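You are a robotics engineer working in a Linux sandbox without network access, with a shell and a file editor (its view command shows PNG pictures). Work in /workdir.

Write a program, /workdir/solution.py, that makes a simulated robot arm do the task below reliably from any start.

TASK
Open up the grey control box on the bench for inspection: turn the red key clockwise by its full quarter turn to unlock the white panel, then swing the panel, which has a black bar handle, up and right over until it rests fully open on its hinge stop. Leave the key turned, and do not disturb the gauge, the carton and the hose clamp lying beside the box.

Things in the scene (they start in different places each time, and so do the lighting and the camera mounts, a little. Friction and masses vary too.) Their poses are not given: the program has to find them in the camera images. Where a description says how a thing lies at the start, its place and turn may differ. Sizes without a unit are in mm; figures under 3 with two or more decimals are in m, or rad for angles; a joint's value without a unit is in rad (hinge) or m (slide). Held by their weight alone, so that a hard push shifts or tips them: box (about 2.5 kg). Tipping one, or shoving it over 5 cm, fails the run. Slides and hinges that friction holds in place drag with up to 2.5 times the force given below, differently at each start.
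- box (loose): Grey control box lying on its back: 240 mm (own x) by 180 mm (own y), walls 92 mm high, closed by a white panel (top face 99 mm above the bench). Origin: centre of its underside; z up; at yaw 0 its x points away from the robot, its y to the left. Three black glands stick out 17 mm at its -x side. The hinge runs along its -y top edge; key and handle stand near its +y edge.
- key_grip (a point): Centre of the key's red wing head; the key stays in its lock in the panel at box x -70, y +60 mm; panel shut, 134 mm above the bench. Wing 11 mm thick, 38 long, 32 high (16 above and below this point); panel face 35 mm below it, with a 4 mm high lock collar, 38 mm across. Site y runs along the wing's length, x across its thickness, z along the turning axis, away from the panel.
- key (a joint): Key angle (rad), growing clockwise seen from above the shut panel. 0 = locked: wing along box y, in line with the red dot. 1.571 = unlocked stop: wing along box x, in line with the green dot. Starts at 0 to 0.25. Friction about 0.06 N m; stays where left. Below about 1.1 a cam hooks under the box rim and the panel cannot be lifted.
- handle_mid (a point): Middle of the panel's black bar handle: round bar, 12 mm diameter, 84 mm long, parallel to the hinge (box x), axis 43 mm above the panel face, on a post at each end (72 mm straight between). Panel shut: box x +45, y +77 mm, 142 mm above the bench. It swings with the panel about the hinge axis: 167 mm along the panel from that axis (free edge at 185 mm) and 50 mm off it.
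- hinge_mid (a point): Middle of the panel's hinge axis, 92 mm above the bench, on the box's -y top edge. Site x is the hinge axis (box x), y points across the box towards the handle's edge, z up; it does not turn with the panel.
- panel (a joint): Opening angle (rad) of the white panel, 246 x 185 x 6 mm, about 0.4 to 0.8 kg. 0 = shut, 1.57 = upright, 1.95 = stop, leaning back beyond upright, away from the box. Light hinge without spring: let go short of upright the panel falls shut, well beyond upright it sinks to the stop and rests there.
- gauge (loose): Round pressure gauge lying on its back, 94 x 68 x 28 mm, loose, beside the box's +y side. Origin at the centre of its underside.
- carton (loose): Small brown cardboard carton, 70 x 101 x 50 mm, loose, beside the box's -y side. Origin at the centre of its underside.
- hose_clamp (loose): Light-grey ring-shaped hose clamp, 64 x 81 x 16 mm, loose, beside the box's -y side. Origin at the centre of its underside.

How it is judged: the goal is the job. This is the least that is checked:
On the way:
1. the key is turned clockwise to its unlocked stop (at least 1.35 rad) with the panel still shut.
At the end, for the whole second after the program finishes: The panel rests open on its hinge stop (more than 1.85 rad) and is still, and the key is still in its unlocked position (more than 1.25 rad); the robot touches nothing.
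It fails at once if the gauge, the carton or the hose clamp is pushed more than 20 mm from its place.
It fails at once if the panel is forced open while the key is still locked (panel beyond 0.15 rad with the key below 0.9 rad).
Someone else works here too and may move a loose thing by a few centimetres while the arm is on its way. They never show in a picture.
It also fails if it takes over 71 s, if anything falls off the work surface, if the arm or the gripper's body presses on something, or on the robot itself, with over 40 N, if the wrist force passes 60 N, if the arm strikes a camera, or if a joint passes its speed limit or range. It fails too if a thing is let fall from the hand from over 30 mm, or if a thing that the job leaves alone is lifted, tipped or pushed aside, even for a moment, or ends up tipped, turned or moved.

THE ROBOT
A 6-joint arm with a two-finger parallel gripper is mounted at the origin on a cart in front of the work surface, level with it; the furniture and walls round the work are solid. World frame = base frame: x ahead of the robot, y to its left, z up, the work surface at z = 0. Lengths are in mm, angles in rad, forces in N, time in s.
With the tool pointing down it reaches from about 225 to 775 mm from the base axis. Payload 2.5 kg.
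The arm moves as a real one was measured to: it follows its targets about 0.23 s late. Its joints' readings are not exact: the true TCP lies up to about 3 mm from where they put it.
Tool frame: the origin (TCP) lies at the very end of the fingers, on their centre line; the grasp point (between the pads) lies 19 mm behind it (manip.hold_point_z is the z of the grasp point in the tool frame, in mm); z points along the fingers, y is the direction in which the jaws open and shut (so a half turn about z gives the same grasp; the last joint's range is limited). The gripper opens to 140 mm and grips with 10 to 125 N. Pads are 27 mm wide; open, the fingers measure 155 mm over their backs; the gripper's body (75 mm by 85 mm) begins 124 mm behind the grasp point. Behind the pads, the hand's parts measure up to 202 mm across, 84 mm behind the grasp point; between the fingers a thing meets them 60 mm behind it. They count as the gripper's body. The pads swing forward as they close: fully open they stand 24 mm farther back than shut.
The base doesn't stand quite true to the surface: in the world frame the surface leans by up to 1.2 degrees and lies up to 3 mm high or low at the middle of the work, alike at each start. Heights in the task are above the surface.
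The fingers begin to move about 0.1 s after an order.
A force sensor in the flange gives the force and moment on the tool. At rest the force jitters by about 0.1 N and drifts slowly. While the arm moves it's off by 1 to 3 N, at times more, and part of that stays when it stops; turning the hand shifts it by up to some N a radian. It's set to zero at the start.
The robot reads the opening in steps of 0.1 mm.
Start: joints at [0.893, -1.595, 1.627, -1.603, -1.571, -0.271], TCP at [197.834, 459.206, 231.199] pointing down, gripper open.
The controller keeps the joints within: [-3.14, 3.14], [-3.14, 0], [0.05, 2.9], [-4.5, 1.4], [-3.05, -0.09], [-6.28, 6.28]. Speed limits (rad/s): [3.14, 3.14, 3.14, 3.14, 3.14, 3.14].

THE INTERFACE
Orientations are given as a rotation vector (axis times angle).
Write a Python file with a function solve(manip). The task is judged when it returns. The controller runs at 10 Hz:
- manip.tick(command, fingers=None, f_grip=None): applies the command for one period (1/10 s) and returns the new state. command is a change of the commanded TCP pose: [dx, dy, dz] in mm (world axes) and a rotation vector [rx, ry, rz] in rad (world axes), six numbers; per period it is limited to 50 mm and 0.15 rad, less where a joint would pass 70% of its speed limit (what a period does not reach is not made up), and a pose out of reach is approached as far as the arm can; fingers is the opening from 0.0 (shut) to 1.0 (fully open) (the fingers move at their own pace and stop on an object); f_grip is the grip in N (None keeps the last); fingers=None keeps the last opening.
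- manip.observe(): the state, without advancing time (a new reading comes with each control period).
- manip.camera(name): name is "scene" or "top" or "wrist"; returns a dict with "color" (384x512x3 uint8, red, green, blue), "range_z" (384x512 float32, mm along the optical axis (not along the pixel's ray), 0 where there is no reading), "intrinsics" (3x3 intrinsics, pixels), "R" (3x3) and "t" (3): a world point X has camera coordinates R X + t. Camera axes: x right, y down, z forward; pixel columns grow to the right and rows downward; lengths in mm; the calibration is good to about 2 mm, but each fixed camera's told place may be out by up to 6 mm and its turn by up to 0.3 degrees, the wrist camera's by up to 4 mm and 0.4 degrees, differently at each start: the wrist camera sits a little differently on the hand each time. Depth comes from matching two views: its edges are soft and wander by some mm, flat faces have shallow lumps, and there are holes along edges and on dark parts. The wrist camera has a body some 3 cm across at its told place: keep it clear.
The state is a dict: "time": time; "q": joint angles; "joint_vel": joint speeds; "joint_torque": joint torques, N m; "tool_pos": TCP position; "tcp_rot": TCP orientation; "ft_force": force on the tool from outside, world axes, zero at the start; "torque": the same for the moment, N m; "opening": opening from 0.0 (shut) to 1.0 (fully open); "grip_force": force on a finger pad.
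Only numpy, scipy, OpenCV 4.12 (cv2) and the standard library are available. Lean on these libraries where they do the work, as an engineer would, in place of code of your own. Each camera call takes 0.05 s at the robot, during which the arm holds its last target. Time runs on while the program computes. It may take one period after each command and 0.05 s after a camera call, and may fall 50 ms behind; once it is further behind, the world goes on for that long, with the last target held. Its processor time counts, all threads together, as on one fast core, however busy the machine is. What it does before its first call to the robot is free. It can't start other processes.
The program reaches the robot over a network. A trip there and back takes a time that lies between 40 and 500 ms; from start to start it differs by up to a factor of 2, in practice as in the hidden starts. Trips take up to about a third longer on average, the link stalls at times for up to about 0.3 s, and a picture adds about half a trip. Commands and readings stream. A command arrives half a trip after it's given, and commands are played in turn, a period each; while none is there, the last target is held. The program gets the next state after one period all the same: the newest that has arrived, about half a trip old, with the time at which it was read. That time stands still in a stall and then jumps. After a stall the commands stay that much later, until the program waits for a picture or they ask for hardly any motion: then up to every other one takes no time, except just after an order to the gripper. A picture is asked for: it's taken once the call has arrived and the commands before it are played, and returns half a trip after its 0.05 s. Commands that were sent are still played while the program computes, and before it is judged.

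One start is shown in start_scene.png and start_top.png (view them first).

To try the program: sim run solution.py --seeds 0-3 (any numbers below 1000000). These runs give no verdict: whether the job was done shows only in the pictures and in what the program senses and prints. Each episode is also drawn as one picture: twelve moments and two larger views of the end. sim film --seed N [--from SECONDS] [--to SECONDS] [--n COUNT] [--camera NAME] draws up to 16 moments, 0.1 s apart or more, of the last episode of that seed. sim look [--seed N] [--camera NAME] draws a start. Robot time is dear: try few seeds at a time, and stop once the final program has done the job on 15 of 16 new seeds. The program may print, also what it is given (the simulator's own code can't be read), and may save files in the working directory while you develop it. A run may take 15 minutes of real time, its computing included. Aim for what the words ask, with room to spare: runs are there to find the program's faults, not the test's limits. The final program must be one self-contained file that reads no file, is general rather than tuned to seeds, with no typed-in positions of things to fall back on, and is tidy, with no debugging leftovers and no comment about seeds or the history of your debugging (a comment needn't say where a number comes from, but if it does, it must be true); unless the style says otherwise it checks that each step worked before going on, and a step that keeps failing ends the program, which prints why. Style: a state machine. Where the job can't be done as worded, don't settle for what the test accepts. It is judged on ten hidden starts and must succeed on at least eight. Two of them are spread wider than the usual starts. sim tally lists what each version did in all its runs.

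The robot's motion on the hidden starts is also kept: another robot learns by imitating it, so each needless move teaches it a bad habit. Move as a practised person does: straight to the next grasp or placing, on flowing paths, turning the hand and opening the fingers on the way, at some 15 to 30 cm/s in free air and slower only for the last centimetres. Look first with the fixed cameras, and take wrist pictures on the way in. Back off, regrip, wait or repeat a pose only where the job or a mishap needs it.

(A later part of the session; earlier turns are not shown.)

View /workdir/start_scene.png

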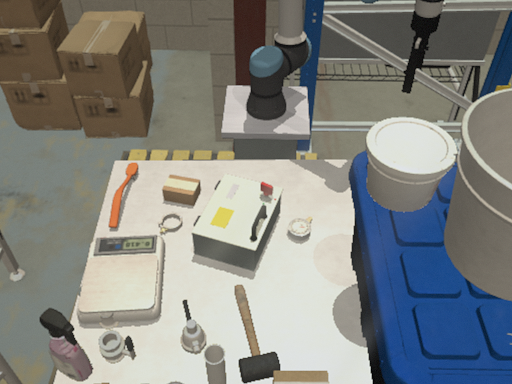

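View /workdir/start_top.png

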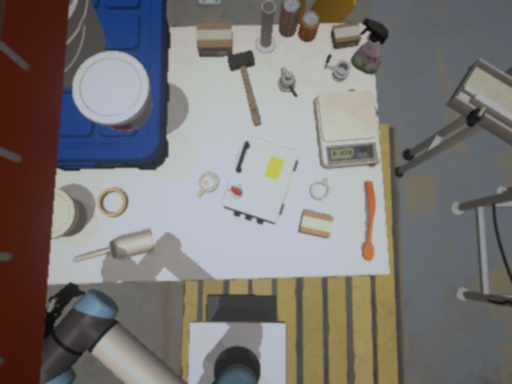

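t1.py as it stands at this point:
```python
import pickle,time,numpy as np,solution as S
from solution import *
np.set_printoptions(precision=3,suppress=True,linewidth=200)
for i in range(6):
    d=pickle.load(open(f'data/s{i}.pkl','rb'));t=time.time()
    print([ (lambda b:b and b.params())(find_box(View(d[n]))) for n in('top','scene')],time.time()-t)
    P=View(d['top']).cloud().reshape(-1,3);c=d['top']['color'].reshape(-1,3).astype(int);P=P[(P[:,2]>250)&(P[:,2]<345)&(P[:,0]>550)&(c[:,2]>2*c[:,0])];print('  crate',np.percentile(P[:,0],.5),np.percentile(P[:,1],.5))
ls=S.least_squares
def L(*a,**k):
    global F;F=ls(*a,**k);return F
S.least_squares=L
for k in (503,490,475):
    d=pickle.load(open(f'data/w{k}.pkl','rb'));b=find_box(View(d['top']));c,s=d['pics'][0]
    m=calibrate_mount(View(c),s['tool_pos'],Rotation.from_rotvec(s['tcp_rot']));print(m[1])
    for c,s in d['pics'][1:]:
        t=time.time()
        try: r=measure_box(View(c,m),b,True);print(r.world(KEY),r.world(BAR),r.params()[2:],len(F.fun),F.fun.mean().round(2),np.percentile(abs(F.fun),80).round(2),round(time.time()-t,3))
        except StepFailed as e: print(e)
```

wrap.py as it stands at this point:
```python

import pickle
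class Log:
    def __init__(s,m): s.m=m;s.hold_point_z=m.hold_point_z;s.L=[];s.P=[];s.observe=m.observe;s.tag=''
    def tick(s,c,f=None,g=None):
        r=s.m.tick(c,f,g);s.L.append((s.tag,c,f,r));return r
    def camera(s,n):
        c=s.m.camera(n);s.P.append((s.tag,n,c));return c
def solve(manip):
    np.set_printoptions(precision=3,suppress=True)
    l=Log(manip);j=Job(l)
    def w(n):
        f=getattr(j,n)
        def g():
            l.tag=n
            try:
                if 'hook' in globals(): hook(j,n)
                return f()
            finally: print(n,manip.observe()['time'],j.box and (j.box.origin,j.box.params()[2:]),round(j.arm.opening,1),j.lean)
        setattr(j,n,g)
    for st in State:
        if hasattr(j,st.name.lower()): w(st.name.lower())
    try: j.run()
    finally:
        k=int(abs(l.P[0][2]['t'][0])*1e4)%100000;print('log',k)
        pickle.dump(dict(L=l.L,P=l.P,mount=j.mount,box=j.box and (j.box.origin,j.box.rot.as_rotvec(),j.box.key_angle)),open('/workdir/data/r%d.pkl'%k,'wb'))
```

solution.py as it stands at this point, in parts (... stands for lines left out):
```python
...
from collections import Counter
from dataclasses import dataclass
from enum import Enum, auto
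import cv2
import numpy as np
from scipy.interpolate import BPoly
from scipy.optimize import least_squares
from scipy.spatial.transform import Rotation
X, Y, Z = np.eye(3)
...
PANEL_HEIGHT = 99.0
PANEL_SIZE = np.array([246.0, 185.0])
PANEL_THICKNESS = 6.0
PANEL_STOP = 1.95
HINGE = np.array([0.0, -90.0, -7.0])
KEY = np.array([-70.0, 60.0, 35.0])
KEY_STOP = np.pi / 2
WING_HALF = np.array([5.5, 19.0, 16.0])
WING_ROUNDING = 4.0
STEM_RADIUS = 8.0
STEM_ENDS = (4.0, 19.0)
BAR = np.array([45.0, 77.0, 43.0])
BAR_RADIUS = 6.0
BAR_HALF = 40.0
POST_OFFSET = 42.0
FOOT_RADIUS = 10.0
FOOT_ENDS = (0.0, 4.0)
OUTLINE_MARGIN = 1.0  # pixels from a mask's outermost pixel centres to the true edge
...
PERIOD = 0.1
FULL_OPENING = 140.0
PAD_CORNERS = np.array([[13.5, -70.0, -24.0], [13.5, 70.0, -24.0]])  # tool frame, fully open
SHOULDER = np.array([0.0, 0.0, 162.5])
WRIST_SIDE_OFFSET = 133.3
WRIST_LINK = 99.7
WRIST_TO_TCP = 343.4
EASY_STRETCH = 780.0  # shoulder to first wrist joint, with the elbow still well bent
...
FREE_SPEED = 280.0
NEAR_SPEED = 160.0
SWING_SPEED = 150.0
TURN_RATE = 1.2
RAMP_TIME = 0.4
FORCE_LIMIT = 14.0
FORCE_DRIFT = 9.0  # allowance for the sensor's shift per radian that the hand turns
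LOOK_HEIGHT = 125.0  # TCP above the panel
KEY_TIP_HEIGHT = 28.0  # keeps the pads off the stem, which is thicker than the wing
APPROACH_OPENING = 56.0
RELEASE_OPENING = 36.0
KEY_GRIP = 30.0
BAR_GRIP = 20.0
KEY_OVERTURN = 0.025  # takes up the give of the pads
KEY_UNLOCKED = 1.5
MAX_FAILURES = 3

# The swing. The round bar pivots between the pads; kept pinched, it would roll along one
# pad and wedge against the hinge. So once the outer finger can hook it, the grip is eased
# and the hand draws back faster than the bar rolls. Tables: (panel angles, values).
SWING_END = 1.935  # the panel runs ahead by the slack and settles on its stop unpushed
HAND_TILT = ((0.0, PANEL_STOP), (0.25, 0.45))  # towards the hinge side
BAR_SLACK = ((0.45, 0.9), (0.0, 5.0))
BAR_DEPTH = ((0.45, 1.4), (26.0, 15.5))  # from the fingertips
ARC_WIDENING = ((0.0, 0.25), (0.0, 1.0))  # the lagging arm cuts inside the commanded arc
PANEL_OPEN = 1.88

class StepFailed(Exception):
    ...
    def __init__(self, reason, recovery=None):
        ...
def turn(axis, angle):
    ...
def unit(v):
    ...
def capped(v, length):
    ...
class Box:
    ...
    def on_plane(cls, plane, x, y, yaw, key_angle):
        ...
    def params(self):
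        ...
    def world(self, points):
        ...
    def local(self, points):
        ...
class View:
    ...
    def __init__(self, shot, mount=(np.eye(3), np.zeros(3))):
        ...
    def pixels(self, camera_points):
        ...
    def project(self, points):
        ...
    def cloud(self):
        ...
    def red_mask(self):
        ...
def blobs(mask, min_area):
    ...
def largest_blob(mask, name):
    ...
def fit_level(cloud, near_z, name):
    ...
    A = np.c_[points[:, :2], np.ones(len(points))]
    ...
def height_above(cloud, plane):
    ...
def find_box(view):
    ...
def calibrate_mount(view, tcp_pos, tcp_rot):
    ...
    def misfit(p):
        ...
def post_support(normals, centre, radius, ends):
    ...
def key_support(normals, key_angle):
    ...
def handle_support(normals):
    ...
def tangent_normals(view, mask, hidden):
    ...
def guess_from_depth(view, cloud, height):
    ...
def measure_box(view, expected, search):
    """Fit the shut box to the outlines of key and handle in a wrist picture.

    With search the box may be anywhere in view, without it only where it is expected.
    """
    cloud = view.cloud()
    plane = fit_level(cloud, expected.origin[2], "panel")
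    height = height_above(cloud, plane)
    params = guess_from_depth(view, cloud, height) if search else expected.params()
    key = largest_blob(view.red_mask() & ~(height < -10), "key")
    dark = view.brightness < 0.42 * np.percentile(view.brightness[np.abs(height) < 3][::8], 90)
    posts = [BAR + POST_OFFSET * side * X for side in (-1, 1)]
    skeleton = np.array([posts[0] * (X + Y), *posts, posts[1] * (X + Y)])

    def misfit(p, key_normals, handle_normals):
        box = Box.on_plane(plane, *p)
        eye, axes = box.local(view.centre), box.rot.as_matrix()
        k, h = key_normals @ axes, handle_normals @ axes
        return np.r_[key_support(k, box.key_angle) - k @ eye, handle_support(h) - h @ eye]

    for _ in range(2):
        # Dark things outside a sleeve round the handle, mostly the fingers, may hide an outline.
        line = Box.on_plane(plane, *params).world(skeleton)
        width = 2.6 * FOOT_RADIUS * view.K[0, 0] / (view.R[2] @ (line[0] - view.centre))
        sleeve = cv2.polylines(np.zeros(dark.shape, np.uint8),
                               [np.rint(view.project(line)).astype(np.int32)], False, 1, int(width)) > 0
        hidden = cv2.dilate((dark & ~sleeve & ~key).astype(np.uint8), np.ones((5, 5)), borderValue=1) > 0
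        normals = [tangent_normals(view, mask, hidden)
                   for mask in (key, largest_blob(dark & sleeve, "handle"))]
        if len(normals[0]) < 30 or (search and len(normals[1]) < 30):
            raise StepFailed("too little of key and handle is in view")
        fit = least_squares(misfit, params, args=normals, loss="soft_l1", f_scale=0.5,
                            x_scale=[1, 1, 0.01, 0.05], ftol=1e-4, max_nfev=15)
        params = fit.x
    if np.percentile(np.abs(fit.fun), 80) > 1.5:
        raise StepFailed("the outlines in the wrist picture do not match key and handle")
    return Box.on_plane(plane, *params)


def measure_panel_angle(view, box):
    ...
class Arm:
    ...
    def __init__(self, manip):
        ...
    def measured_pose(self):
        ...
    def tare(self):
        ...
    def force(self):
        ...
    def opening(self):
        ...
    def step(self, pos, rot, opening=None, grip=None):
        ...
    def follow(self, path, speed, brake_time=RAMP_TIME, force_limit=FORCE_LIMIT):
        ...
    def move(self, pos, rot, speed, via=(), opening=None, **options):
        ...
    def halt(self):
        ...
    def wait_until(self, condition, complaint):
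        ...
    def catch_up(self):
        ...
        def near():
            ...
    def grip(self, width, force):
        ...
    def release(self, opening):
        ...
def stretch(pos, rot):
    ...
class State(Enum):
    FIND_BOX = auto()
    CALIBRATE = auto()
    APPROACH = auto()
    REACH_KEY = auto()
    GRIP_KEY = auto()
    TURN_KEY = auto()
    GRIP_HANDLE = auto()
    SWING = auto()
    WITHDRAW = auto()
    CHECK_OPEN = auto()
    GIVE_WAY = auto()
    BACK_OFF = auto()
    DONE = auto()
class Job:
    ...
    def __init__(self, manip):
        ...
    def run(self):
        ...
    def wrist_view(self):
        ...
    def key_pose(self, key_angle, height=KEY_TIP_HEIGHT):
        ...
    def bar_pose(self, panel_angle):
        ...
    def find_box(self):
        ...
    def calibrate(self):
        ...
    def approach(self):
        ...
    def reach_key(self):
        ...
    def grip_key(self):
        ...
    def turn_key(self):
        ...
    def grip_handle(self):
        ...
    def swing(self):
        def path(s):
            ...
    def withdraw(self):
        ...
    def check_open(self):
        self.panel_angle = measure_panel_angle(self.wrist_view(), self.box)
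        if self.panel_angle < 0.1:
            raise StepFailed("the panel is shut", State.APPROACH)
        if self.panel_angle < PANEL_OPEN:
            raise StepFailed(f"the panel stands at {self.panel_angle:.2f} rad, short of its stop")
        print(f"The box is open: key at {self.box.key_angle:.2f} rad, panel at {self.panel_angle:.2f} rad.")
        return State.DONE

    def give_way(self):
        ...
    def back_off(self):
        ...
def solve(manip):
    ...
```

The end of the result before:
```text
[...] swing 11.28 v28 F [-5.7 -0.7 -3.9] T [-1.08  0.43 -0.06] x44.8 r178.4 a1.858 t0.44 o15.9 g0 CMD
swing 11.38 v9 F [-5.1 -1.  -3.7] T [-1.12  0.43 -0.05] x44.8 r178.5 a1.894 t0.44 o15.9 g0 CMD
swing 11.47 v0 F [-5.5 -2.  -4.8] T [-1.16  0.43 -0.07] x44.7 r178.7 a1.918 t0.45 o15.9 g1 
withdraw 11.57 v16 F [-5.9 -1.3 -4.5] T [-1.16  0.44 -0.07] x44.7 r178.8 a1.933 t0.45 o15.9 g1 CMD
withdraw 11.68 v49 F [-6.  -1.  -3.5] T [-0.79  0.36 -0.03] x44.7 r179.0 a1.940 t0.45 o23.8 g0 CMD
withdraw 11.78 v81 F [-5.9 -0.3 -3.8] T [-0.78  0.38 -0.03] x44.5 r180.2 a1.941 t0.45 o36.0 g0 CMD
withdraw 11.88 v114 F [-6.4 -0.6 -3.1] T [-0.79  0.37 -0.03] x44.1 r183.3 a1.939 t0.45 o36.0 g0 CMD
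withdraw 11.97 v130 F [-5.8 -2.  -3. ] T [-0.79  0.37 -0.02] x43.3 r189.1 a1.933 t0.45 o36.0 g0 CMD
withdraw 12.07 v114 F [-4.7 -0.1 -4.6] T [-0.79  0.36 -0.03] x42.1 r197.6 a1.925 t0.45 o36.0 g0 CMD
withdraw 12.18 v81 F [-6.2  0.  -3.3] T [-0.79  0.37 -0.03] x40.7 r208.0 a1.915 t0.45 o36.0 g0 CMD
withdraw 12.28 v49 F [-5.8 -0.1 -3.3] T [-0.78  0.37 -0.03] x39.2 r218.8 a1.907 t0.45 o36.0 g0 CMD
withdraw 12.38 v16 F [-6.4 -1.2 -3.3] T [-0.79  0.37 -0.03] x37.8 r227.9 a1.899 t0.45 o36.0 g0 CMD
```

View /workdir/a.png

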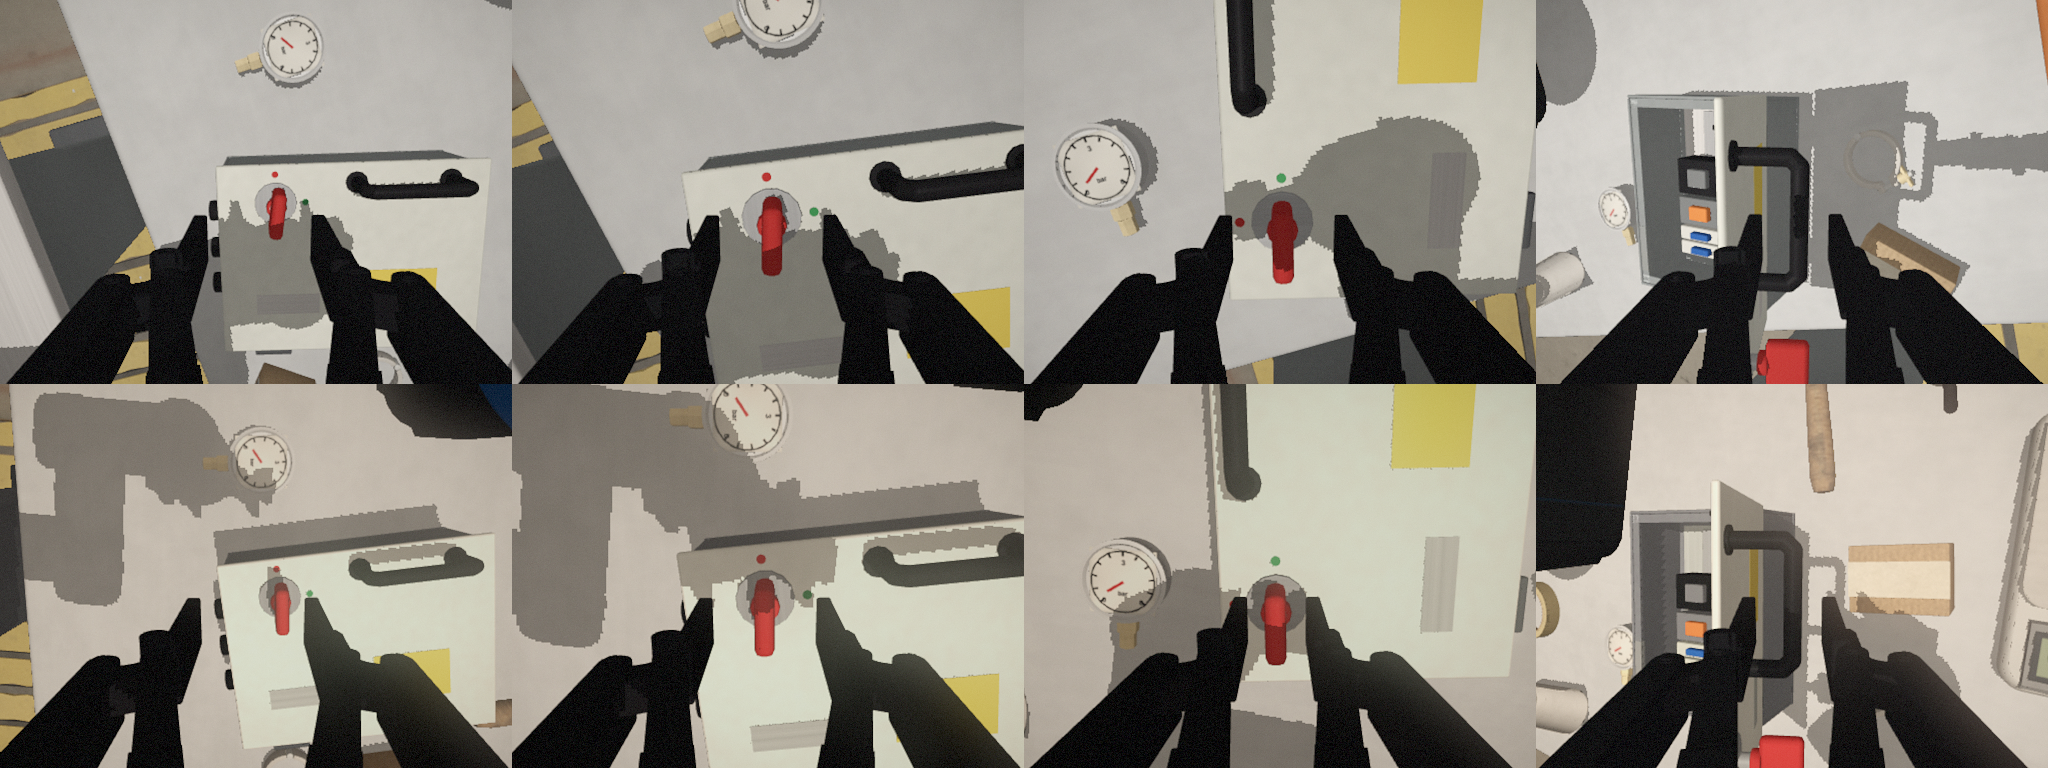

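```bash
cd /workdir; cat > ov.py <<'E'
import pickle,sys
from solution import *
ims=[]
for k in sys.argv[1:]:
    d=pickle.load(open(f'data/r{k}.pkl','rb'));b=Box(d['box'][0],Rotation.from_rotvec(d['box'][1]),0)
    c=d['P'][-1][2];v=View(c,d['mount']);im=cv2.resize(c['color'][:,:,::-1],None,fx=3,fy=3,interpolation=cv2.INTER_CUBIC)
    sw=lambda p:HINGE+turn(X,1.95).apply(np.array(p,float)-HINGE)
    for P,col in(([[120,90,-7],[120,-90,-7],[-120,-90,-7],[-120,90,-7]],(0,255,0)),(sw([[123,95,0],[123,-90,0],[-123,-90,0],[-123,95,0]]),(0,0,255)),(sw([BAR-36*X,BAR+36*X]),(0,255,255))):
        cv2.polylines(im,[np.rint(v.project(b.world(np.array(P,float)))*3+1).astype('i4')],True,col,1)
    ims.append(im[240:960,300:1000])
cv2.imwrite('a.png',np.hstack(ims))
E
python3 ov.py 58443 14521
```

View /workdir/a.png

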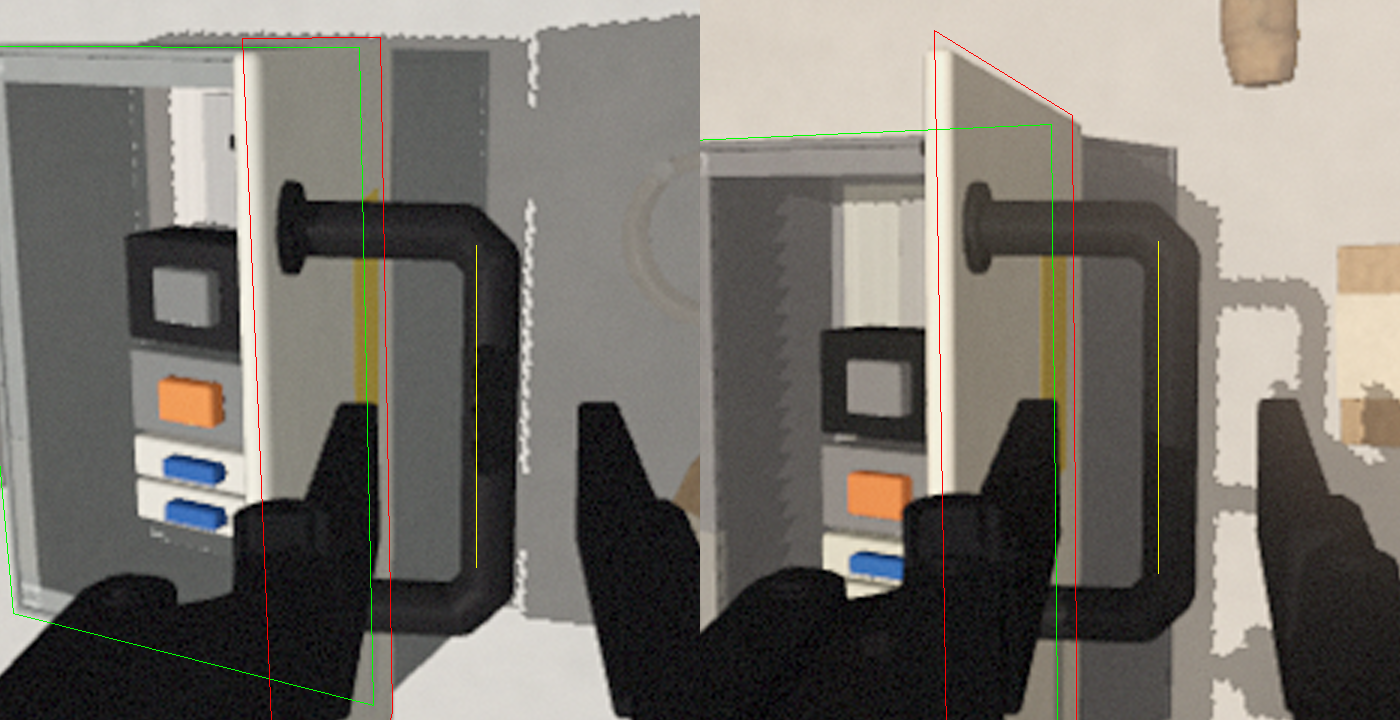

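```bash
cd /workdir; python3 - <<'E'
s=open('solution.py').read()
def rep(a,b):
    global s
    assert s.count(a)==1,a
    s=s.replace(a,b)
rep("    dark = view.brightness < 0.42 * np.percentile(view.brightness[np.abs(height) < 3][::8], 90)\n","    white = np.percentile(view.brightness[np.abs(height) < 3][::8], 90)\n")
rep("        hidden = cv2.dilate(","""        if not sleeve.any():
            raise StepFailed("the handle is not in the wrist picture")
        dark = view.brightness < 0.7 * np.percentile(view.brightness[sleeve], 20) + 0.3 * white
        hidden = cv2.dilate(""")
rep("SWING_END = 1.935","SWING_END = 1.94")
open('solution.py','w').write(s)
s=open('wrap.py').read()
rep("l=Log(manip);j=Job(l)","S0=manip.camera('scene');l=Log(manip);j=Job(l)")
rep("dict(L=l.L,","dict(S=(S0,manip.camera('scene')),L=l.L,")
rep("finally: print(n,","finally:\n              if n in('find_box','approach','turn_key','give_way','back_off','check_open'): print(n,")
open('wrap.py','w').write(s)
E
OMP_NUM_THREADS=1 python3 t1.py | tail -27 | awk 'NR%3==2'; cat solution.py wrap.py > dev.py; sim run dev.py --seeds 3-8
```

```text
  crate 614.771 215.76852
[array([487.459, -48.832,  -0.176,   0.   ]), array([485.281, -43.561,  -0.152,   0.   ])] 0.01651930809020996
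  crate 609.37396 214.16837
[array([570.389, -32.158,  -0.136,   0.   ]), array([578.126, -41.374,  -0.142,   0.   ])] 0.025185823440551758
seed 3: stopped at 3.16 s: the program stopped with an error, or used up its computing time (3.16 s)
  peaks (forces smoothed over 0.04 s; joint_speed as a share of its limit): {'wrist_N': 1.15, 'joint_speed': 0.29}
  printed:
    Traceback (most recent call last):
      File "/workdir/dev.py", line 639, in solve
        try: j.run()
             ~~~~~^^
      File "/workdir/dev.py", line 487, in run
        state = step()
      File "/workdir/dev.py", line 633, in g
        return f()
      File "/workdir/dev.py", line 528, in approach
        self.box = measure_box(self.wrist_view(), self.box, search=True)
                   ~~~~~~~~~~~^^^^^^^^^^^^^^^^^^^^^^^^^^^^^^^^^^^^^^^^^^
      File "/workdir/dev.py", line 298, in measure_box
        sleeve = cv2.polylines(np.zeros(dark.shape, np.uint8),
                                        ^^^^
    UnboundLocalError: cannot access local variable 'dark' where it is not associated with a value
    find_box 0.375 (array([498.954,  -5.28 , 100.502]), array([0.043, 0.   ])) 140.0 0.0
    approach 2.9 (array([498.954,  -5.28 , 100.502]), array([0.043, 0.   ])) 56.0 0.0
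    log 99624
seed 4: stopped at 2.83 s: the program stopped with an error, or used up its computing time (2.83 s)
  peaks (forces smoothed over 0.04 s; joint_speed as a share of its limit): {'wrist_N': 1.2, 'joint_speed': 0.23}
  printed:
    Traceback (most recent call last):
      File "/workdir/dev.py", line 639, in solve
        try: j.run()
             ~~~~~^^
      File "/workdir/dev.py", line 487, in run
        state = step()
      File "/workdir/dev.py", line 633, in g
        return f()
      File "/workdir/dev.py", line 528, in approach
        self.box = measure_box(self.wrist_view(), self.box, search=True)
                   ~~~~~~~~~~~^^^^^^^^^^^^^^^^^^^^^^^^^^^^^^^^^^^^^^^^^^
      File "/workdir/dev.py", line 298, in measure_box
        sleeve = cv2.polylines(np.zeros(dark.shape, np.uint8),
                                        ^^^^
    UnboundLocalError: cannot access local variable 'dark' where it is not associated with a value
    find_box 0.2917 (array([473.37 , -22.433,  99.521]), array([-0.332,  0.   ])) 140.0 0.0
    approach 2.625 (array([473.37 , -22.433,  99.521]), array([-0.332,  0.   ])) 56.0 0.0
    log 81346
seed 5: stopped at 2.99 s: the program stopped with an error, or used up its computing time (2.99 s)
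  peaks (forces smoothed over 0.04 s; joint_speed as a share of its limit): {'wrist_N': 1.17, 'joint_speed': 0.22}
  printed:
    Traceback (most recent call last):
      File "/workdir/dev.py", line 639, in solve
        try: j.run()
             ~~~~~^^
      File "/workdir/dev.py", line 487, in run
        state = step()
      File "/workdir/dev.py", line 633, in g
        return f()
      File "/workdir/dev.py", line 528, in approach
        self.box = measure_box(self.wrist_view(), self.box, search=True)
                   ~~~~~~~~~~~^^^^^^^^^^^^^^^^^^^^^^^^^^^^^^^^^^^^^^^^^^
      File "/workdir/dev.py", line 298, in measure_box
        sleeve = cv2.polylines(np.zeros(dark.shape, np.uint8),
                                        ^^^^
    UnboundLocalError: cannot access local variable 'dark' where it is not associated with a value
    find_box 0.25 (array([570.389, -32.158, 103.528]), array([-0.136,  0.   ])) 140.0 0.0
    approach 2.8333 (array([570.389, -32.158, 103.528]), array([-0.136,  0.   ])) 56.0 0.0
    log 90600
seed 6: stopped at 2.79 s: the program stopped with an error, or used up its computing time (2.79 s)
  peaks (forces smoothed over 0.04 s; joint_speed as a share of its limit): {'wrist_N': 1.17, 'joint_speed': 0.28}
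  printed:
    Traceback (most recent call last):
      File "/workdir/dev.py", line 639, in solve
        try: j.run()
             ~~~~~^^
      File "/workdir/dev.py", line 487, in run
        state = step()
      File "/workdir/dev.py", line 633, in g
        return f()
      File "/workdir/dev.py", line 528, in approach
        self.box = measure_box(self.wrist_view(), self.box, search=True)
                   ~~~~~~~~~~~^^^^^^^^^^^^^^^^^^^^^^^^^^^^^^^^^^^^^^^^^^
      File "/workdir/dev.py", line 298, in measure_box
        sleeve = cv2.polylines(np.zeros(dark.shape, np.uint8),
                                        ^^^^
    UnboundLocalError: cannot access local variable 'dark' where it is not associated with a value
    find_box 0.25 (array([536.927,   9.889, 104.549]), array([0.035, 0.   ])) 140.0 0.0
    approach 2.625 (array([536.927,   9.889, 104.549]), array([0.035, 0.   ])) 56.0 0.0
    log 91776
seed 7: stopped at 2.78 s: the program stopped with an error, or used up its computing time (2.78 s)
  peaks (forces smoothed over 0.04 s; joint_speed as a share of its limit): {'wrist_N': 1.2, 'joint_speed': 0.21}
  printed:
    Traceback (most recent call last):
      File "/workdir/dev.py", line 639, in solve
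        try: j.run()
             ~~~~~^^
      File "/workdir/dev.py", line 487, in run
        state = step()
      File "/workdir/dev.py", line 633, in g
        return f()
      File "/workdir/dev.py", line 528, in approach
        self.box = measure_box(self.wrist_view(), self.box, search=True)
                   ~~~~~~~~~~~^^^^^^^^^^^^^^^^^^^^^^^^^^^^^^^^^^^^^^^^^^
      File "/workdir/dev.py", line 298, in measure_box
        sleeve = cv2.polylines(np.zeros(dark.shape, np.uint8),
                                        ^^^^
    UnboundLocalError: cannot access local variable 'dark' where it is not associated with a value
    find_box 0.2833 (array([551.349,  34.875, 100.05 ]), array([-0.244,  0.   ])) 140.0 0.0
    approach 2.5917 (array([551.349,  34.875, 100.05 ]), array([-0.244,  0.   ])) 56.0 0.0
    log 32961
seed 8: stopped at 2.88 s: the program stopped with an error, or used up its computing time (2.88 s)
  peaks (forces smoothed over 0.04 s; joint_speed as a share of its limit): {'wrist_N': 1.2, 'joint_speed': 0.27}
  printed:
    Traceback (most recent call last):
      File "/workdir/dev.py", line 639, in solve
        try: j.run()
             ~~~~~^^
      File "/workdir/dev.py", line 487, in run
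        state = step()
      File "/workdir/dev.py", line 633, in g
        return f()
      File "/workdir/dev.py", line 528, in approach
        self.box = measure_box(self.wrist_view(), self.box, search=True)
                   ~~~~~~~~~~~^^^^^^^^^^^^^^^^^^^^^^^^^^^^^^^^^^^^^^^^^^
      File "/workdir/dev.py", line 298, in measure_box
        sleeve = cv2.polylines(np.zeros(dark.shape, np.uint8),
                                        ^^^^
    UnboundLocalError: cannot access local variable 'dark' where it is not associated with a value
    find_box 0.2417 (array([486.244, -73.155,  98.293]), array([-0.134,  0.   ])) 140.0 0.0
    approach 2.725 (array([486.244, -73.155,  98.293]), array([-0.134,  0.   ])) 56.0 0.0
    log 23543
seed 3 drawn, picture: /workdir/pics/film_19_3.png
seed 4 drawn, picture: /workdir/pics/film_19_4.png
seed 5 drawn, picture: /workdir/pics/film_19_5.png
seed 6 drawn, picture: /workdir/pics/film_19_6.png
seed 7 drawn, picture: /workdir/pics/film_19_7.png
seed 8 drawn, picture: /workdir/pics/film_19_8.png
6 run
Traceback (most recent call last):
  File "/workdir/t1.py", line 17, in <module>
    try: r=measure_box(View(c,m),b,True);print(r.world(KEY),r.world(BAR),r.params()[2:],len(F.fun),F.fun.mean().round(2),np.percentile(abs(F.fun),80).round(2),round(time.time()-t,3))
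           ~~~~~~~~~~~^^^^^^^^^^^^^^^^^^
  File "/workdir/solution.py", line 298, in measure_box
    sleeve = cv2.polylines(np.zeros(dark.shape, np.uint8),
                                    ^^^^
UnboundLocalError: cannot access local variable 'dark' where it is not associated with a value
```

```bash
cd /workdir; sed -i 's/np.zeros(dark.shape/np.zeros(key.shape/' solution.py; cat > t3.py <<'E'
import pickle,glob,numpy as np,solution as S
from solution import *
np.set_printoptions(precision=3,suppress=True,linewidth=200)
ls=S.least_squares
def L(*a,**k):
    global F;F=ls(*a,**k);return F
S.least_squares=L
for f in sorted(glob.glob('data/r*.pkl')):
    d=pickle.load(open(f,'rb'));b=find_box(View(d['P'][0][2]));print(f,b.world(KEY))
    for tag,n,c in d['P'][2:]:
        v=View(c,d['mount'])
        if tag=='check_open': print('   panel',measure_panel_angle(v,b));continue
        if tag=='turn_key': b.key_angle=KEY_STOP
        try: b=measure_box(v,b,tag=='approach');print('  ',tag,b.world(KEY),b.params()[2:],len(F.fun),np.percentile(abs(F.fun),80).round(2))
        except StepFailed as e: print('  ',tag,e)
E
OMP_NUM_THREADS=1 python3 t1.py | tail -27; python3 t3.py; wc -l solution.py; python3 -m pyflakes solution.py
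```

```text
[ 0.544  3.665 -2.202]
[445.459  16.833 135.684] [561.249   6.49  143.66 ] [-0.237  0.146] 240 -0.02 0.4 0.019
[445.421  16.899 135.775] [561.206   6.486 143.734] [-0.238  0.135] 240 -0.05 0.42 0.015
[445.669  16.943 135.863] [561.45    6.507 143.847] [-0.238  0.142] 240 0.02 0.43 0.016
[445.645  17.649 135.706] [561.339   6.693 144.237] [-0.242  0.139] 240 0.08 0.62 0.018
[445.675  17.636 135.728] [561.368   6.664 144.26 ] [-0.242  0.129] 240 0.08 0.48 0.018
[446.437  17.356 135.412] [562.048   6.07  144.615] [-0.246  0.14 ] 222 0.04 0.53 0.016
[445.745  17.027 135.939] [561.53    6.64  143.925] [-0.238  0.135] 214 0.02 0.37 0.018
[445.754  17.094 135.946] [561.53    6.566 143.887] [-0.239  0.137] 234 0.05 0.32 0.017
[0.555 3.913 0.602]
[424.108  23.224 136.557] [540.285  20.72  145.196] [-0.17   0.178] 240 0.08 0.5 0.021
[423.918  23.506 136.452] [540.094  20.898 145.07 ] [-0.171  0.161] 240 -0.01 0.39 0.019
[423.691  23.563 136.626] [539.866  21.015 145.274] [-0.17   0.177] 240 0.1 0.44 0.02
[423.9    23.605 136.609] [540.086  20.511 144.934] [-0.175  0.179] 222 -0.07 0.35 0.018
[423.785  23.462 136.548] [539.968  20.522 144.953] [-0.174  0.166] 189 -0.05 0.29 0.019
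[423.677  23.538 136.497] [539.864  20.213 144.707] [-0.177  0.178] 214 -0.02 0.36 0.018
[423.856  23.624 136.233] [540.027  21.162 144.967] [-0.169  0.161] 191 0.01 0.38 0.02
[423.908  23.756 136.283] [540.083  21.224 144.933] [-0.17   0.167] 201 0.1 0.3 0.018
[-0.122  0.025  1.317]
[431.009  56.887 136.088] [545.719  38.328 144.766] [-0.309  0.231] 220 0.16 0.48 0.021
[431.045  56.763 136.043] [545.769  38.305 144.745] [-0.308  0.22 ] 212 0.11 0.52 0.02
[431.283  56.983 135.99 ] [545.966  38.262 144.675] [-0.31   0.226] 187 0.02 0.27 0.023
[431.547  57.123 136.028] [546.256  38.424 144.406] [-0.31   0.236] 224 -0.08 0.59 0.02
[431.596  57.037 136.032] [546.307  38.357 144.419] [-0.31   0.228] 200 -0.15 0.7 0.02
[431.525  57.309 135.755] [546.083  37.916 144.605] [-0.316  0.223] 206 0.22 0.42 0.018
too little of key and handle is in view
[431.317  57.018 135.924] [546.05   38.596 144.584] [-0.308  0.236] 240 0.08 0.42 0.019
data/r14521.pkl [568.387  97.885 136.862]
   approach [573.123  92.343 135.67 ] [0.206 0.093] 197 0.51
   reach_key [573.142  92.737 135.406] [0.202 0.089] 142 0.21
   turn_key [573.714  92.494 135.498] [0.205 1.575] 137 0.26
   panel 1.97
data/r23543.pkl [424.943  -3.682 132.067]
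   approach [425.386  -1.308 135.409] [-0.13   0.163] 240 0.51
data/r32961.pkl [497.705 110.573 133.473]
   approach [498.375 111.345 134.43 ] [-0.264  0.202] 192 0.47
data/r58443.pkl [449.169  13.706 143.527]
   approach [445.353  16.878 135.691] [-0.238  0.139] 240 0.43
   reach_key [446.08   16.981 135.844] [-0.24   0.139] 183 0.19
   turn_key [446.062  17.048 135.929] [-0.238  1.576] 188 0.3
   panel 1.98
data/r81346.pkl [426.798  57.718 133.165]
   approach [431.018  56.877 136.082] [-0.308  0.234] 187 0.46
data/r90600.pkl [509.202  37.377 137.381]
   approach [509.968  36.903 134.057] [-0.132  0.13 ] 240 0.29
data/r91776.pkl [464.783  68.068 138.245]
   approach [463.551  74.558 136.594] [0.045 0.043] 240 0.57
data/r99624.pkl [426.482  52.369 134.405]
   approach [426.868  60.289 137.223] [0.048 0.144] 215 0.75
615 solution.py
```

```bash
cd /workdir; python3 - <<'E'
s=open('solution.py').read()
def rep(a,b):
    global s
    assert s.count(a)==1,a
    s=s.replace(a,b)
rep("        dark = view.brightness < 0.7 * np.percentile(view.brightness[sleeve], 20) + 0.3 * white\n","        black = np.percentile(view.brightness[sleeve], 20)\n        dark = view.brightness < black + 0.2 * (white - black)\n")
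open('solution.py','w').write(s)
open('sdbg.py','w').write(s.replace("    if np.percentile(np.abs(fit.fun), 80)","    DBG.append(((view.brightness-black)/(white-black),dark,key,sleeve))\n    if np.percentile(np.abs(fit.fun), 80)")+"\nDBG=[]\n")
t=open('t3.py').read().replace('solution','sdbg')+'''
ims=[]
for g,dark,key,sl in DBG:
    im=cv2.applyColorMap(np.clip(g*255,0,255).astype('u1'),cv2.COLORMAP_TURBO);im[dark]=0;im[key]=(255,0,255);im[dark&sl]=255;ims.append(im)
cv2.imwrite('a.png',np.vstack([np.hstack(ims[i:i+4]) for i in range(0,len(ims)-3,4)]))
'''
open('t4.py','w').write(t)
E
python3 t4.py && python3 t1.py | tail -9
```

View /workdir/a.png

```text
data/r14521.pkl [568.387  97.885 136.862]
   approach [573.33   92.113 135.676] [0.208 0.115] 240 0.52
   reach_key [573.265  92.586 135.41 ] [0.203 0.096] 189 0.27
   turn_key [573.739  92.518 135.498] [0.203 1.572] 168 0.24
   panel 1.97
data/r23543.pkl [424.943  -3.682 132.067]
   approach [425.398  -1.314 135.41 ] [-0.131  0.162] 240 0.63
data/r32961.pkl [497.705 110.573 133.473]
   approach [498.434 111.455 134.428] [-0.265  0.205] 240 0.42
data/r58443.pkl [449.169  13.706 143.527]
   approach [445.363  16.874 135.691] [-0.237  0.14 ] 240 0.46
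   reach_key [446.12   16.959 135.844] [-0.238  0.141] 182 0.23
   turn_key [446.147  17.071 135.929] [-0.24   1.574] 186 0.26
   panel 1.98
data/r81346.pkl [426.798  57.718 133.165]
   approach [431.083  56.737 136.086] [-0.307  0.244] 240 0.41
data/r90600.pkl [509.202  37.377 137.381]
   approach [509.96   36.89  134.058] [-0.131  0.131] 240 0.37
data/r91776.pkl [464.783  68.068 138.245]
   approach [463.618  74.551 136.594] [0.044 0.044] 240 0.63
data/r99624.pkl [426.482  52.369 134.405]
   approach [427.122  60.408 137.22 ] [0.047 0.161] 240 0.7
[-0.122  0.025  1.317]
[431.122  56.754 136.091] [545.83   38.189 144.77 ] [-0.309  0.239] 240 0.23 0.43 0.018
[431.113  56.685 136.046] [545.835  38.214 144.748] [-0.308  0.233] 240 0.15 0.52 0.016
[431.363  56.919 135.992] [546.039  38.158 144.678] [-0.311  0.231] 197 0.06 0.25 0.018
[431.512  57.13  136.028] [546.225  38.456 144.406] [-0.31   0.237] 225 -0.03 0.59 0.019
[431.574  57.036 136.032] [546.292  38.391 144.418] [-0.309  0.229] 200 -0.09 0.64 0.017
[431.53   57.306 135.755] [546.086  37.9   144.605] [-0.316  0.223] 206 0.24 0.45 0.015
[431.155  57.063 135.906] [545.878  38.578 144.56 ] [-0.308  0.251] 174 0.13 0.36 0.018
[431.34   57.032 135.924] [546.065  38.56  144.585] [-0.308  0.235] 240 0.14 0.39 0.016
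```

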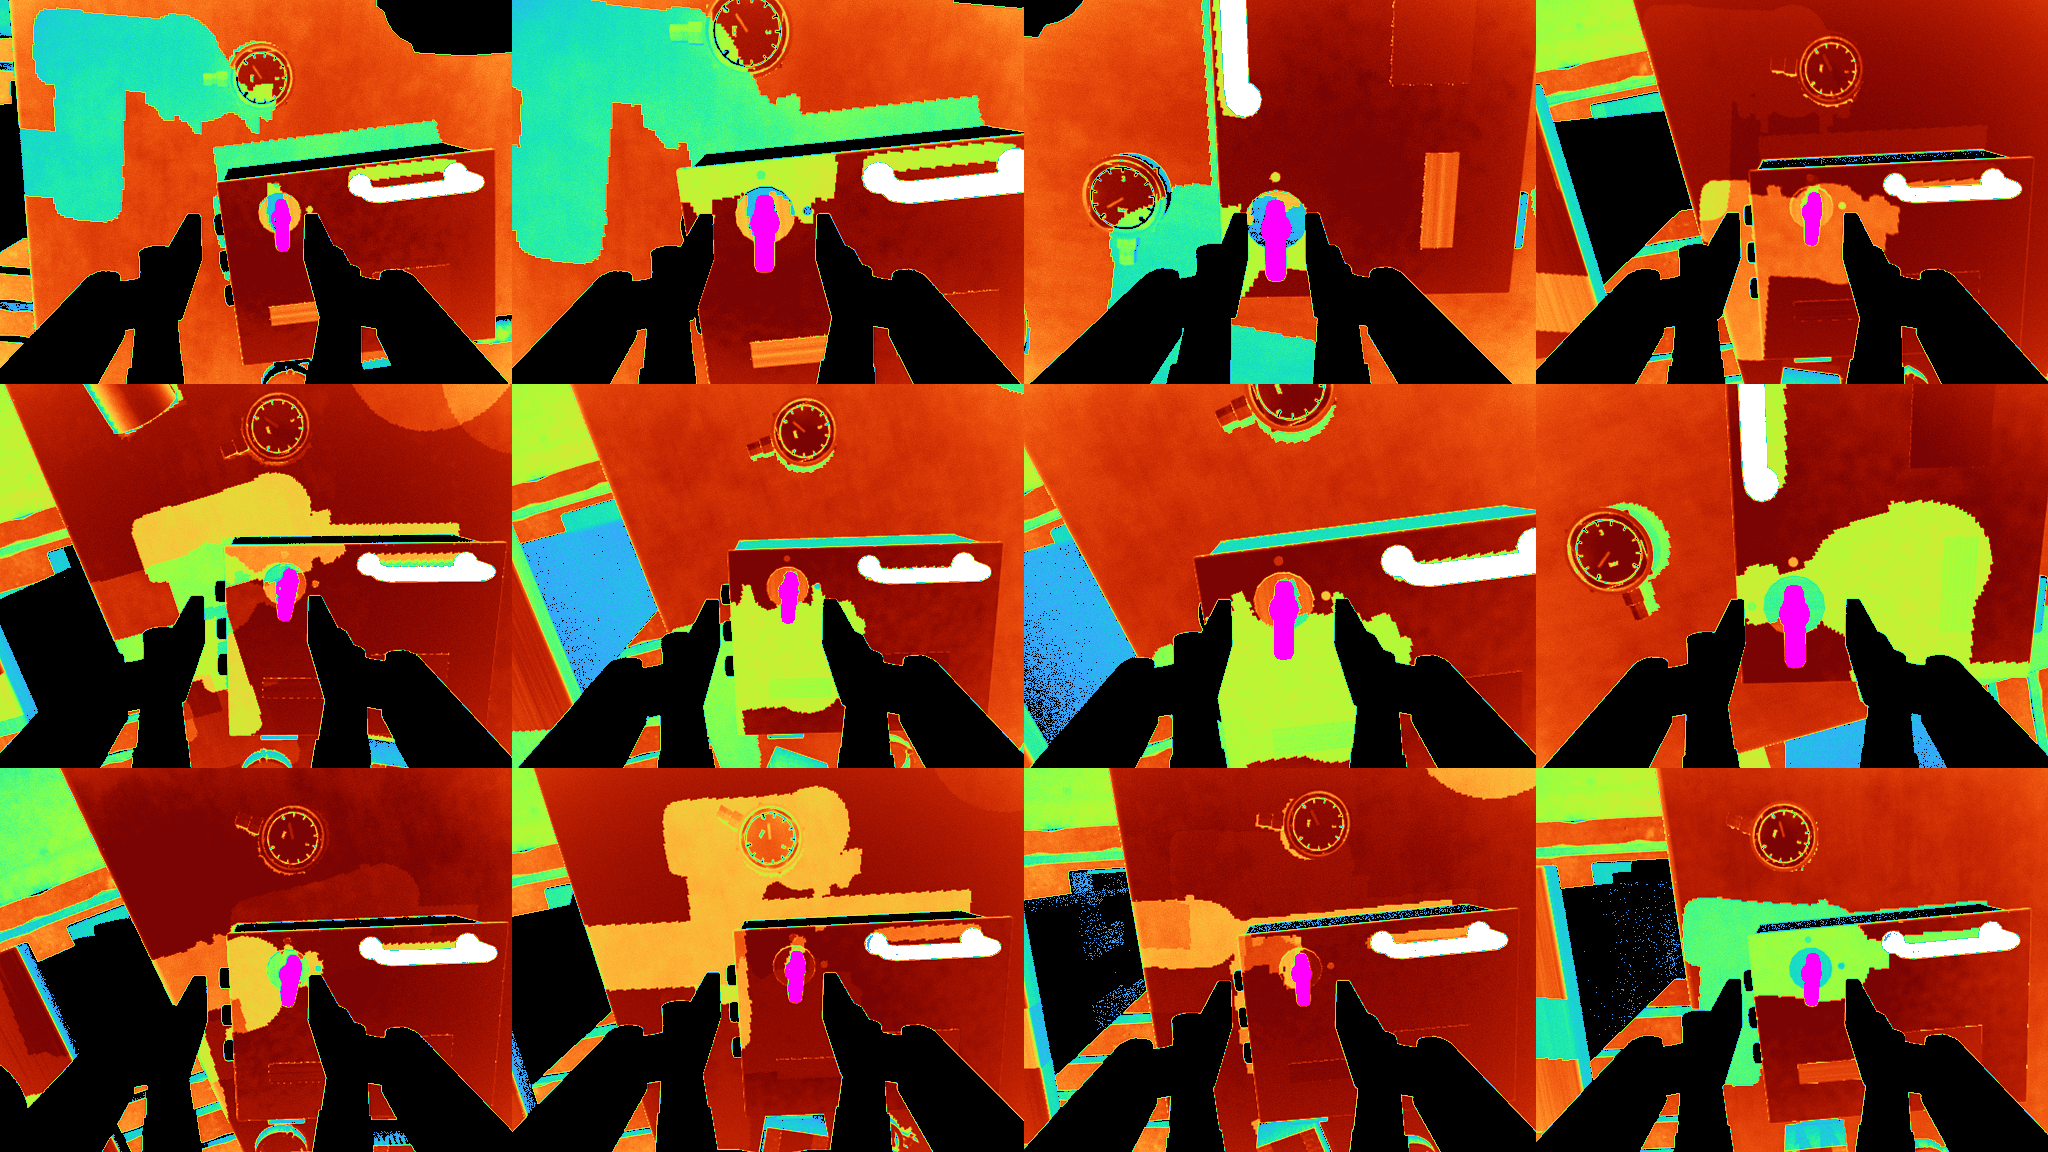

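```bash
cd /workdir; python3 - <<'E'
s=open('solution.py').read()
def rep(a,b):
    global s
    assert s.count(a)==1,a
    s=s.replace(a,b)
rep("        dark = view.brightness < black + 0.2 * (white - black)\n","""        shade = (view.brightness - black) / max(white - black, 1.0)
        others = cv2.erode(((shade < 0.15) & ~sleeve & ~key).astype(np.uint8), np.ones((3, 3)))
""")
rep("cv2.dilate((dark & ~sleeve & ~key).astype(np.uint8), np.ones((5, 5)), borderValue=1)","cv2.dilate(others, np.ones((9, 9)), borderValue=1)")
rep("largest_blob(dark & sleeve,","largest_blob(sleeve & (shade < 0.27),")
rep("        return State.DONE\n\n    def give_way","        return State.DONE\n\n    def give_way")
open('solution.py','w').write(s)
E
python3 t3.py && cat solution.py wrap.py > dev.py && sim run dev.py --seeds 7-10
```

```text
data/r14521.pkl [568.387  97.885 136.862]
   approach [573.278  92.103 135.676] [0.208 0.115] 240 0.56
   reach_key [573.228  92.544 135.411] [0.204 0.096] 187 0.24
   turn_key [573.726  92.511 135.498] [0.204 1.571] 182 0.28
   panel 1.97
data/r23543.pkl [424.943  -3.682 132.067]
   approach [425.399  -1.311 135.41 ] [-0.131  0.162] 240 0.54
data/r32961.pkl [497.705 110.573 133.473]
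   approach [498.409 111.439 134.428] [-0.265  0.204] 240 0.4
data/r58443.pkl [449.169  13.706 143.527]
   approach [445.356  16.876 135.691] [-0.238  0.14 ] 240 0.44
   reach_key [446.085  16.977 135.844] [-0.239  0.14 ] 180 0.2
   turn_key [446.088  17.12  135.928] [-0.242  1.571] 182 0.17
   panel 1.98
data/r81346.pkl [426.798  57.718 133.165]
   approach [431.086  56.729 136.086] [-0.307  0.244] 240 0.4
data/r90600.pkl [509.202  37.377 137.381]
   approach [509.969  36.894 134.057] [-0.131  0.13 ] 240 0.29
data/r91776.pkl [464.783  68.068 138.245]
   approach [463.584  74.574 136.594] [0.045 0.043] 240 0.58
data/r99624.pkl [426.482  52.369 134.405]
   approach [426.991  60.375 137.221] [0.047 0.162] 240 0.78
seed 7: ran (14.34 s)
  peaks (forces smoothed over 0.04 s; joint_speed as a share of its limit): {'wrist_N': 12.53, 'joint_speed': 0.37}
  printed:
    find_box 0.2833 (array([551.349,  34.875, 100.05 ]), array([-0.244,  0.   ])) 140.0 0.0
    approach 2.5917 (array([550.363,  34.273, 101.698]), array([-0.265,  0.204])) 56.0 0.0
    turn_key 6.625 (array([549.975,  34.687, 101.062]), array([-0.272,  1.577])) 38.2 0.0
    The box is open: key at 1.58 rad, panel at 1.97 rad.
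    check_open 12.85 (array([549.975,  34.687, 101.062]), array([-0.272,  1.577])) 36.0 0.0
    log 32961
seed 8: ran (14.01 s)
  peaks (forces smoothed over 0.04 s; joint_speed as a share of its limit): {'wrist_N': 14.87, 'joint_speed': 0.38}
  printed:
    find_box 0.2417 (array([486.244, -73.155,  98.293]), array([-0.134,  0.   ])) 140.0 0.0
    approach 2.725 (array([487.134, -70.736, 102.335]), array([-0.131,  0.162])) 56.0 0.0
    turn_key 6.6083 (array([487.125, -70.563, 102.472]), array([-0.141,  1.57 ])) 17.6 0.0
    The box is open: key at 1.57 rad, panel at 1.98 rad.
    check_open 12.55 (array([487.125, -70.563, 102.472]), array([-0.141,  1.57 ])) 36.0 0.0
    log 23543
seed 9: ran (6.02 s)
  peaks (forces smoothed over 0.04 s; joint_speed as a share of its limit): {'wrist_N': 1.21, 'joint_speed': 0.36}
  printed:
    find_box 0.25 (array([679.739,  36.442, 108.888]), array([0.492, 0.   ])) 140.0 0.0
    approach 2.925 (array([679.739,  36.442, 108.888]), array([0.492, 0.   ])) 56.0 0.0
    APPROACH failed: the outlines in the wrist picture do not match key and handle
    find_box 3.2 (array([666.046,  40.28 ,  95.816]), array([0.462, 0.   ])) 56.0 0.0
    approach 3.7417 (array([666.046,  40.28 ,  95.816]), array([0.462, 0.   ])) 56.0 0.0
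    APPROACH failed: the outlines in the wrist picture do not match key and handle
    find_box 4.0167 (array([667.114,  38.971,  96.045]), array([0.483, 0.   ])) 56.0 0.0
    approach 4.5583 (array([667.114,  38.971,  96.045]), array([0.483, 0.   ])) 56.0 0.0
    APPROACH failed: the outlines in the wrist picture do not match key and handle
    Giving up: APPROACH failed 3 times.
    log 54753
seed 10: ran (14.79 s)
  peaks (forces smoothed over 0.04 s; joint_speed as a share of its limit): {'wrist_N': 5.47, 'joint_speed': 0.37}
  printed:
    find_box 0.3667 (array([498.978,  17.614,  97.293]), array([-0.162,  0.   ])) 140.0 0.0
    approach 2.7917 (array([501.126,  18.822, 100.994]), array([-0.149,  0.185])) 56.0 0.0
    turn_key 7.0167 (array([501.589,  18.913, 101.035]), array([-0.151,  1.575])) 29.9 0.0
    The box is open: key at 1.58 rad, panel at 1.96 rad.
    check_open 13.2333 (array([501.589,  18.913, 101.035]), array([-0.151,  1.575])) 36.0 0.0
    log 19316
seed 7 drawn, picture: /workdir/pics/film_23_7.png
seed 8 drawn, picture: /workdir/pics/film_23_8.png
seed 9 drawn, picture: /workdir/pics/film_23_9.png
seed 10 drawn, picture: /workdir/pics/film_23_10.png
4 run
```

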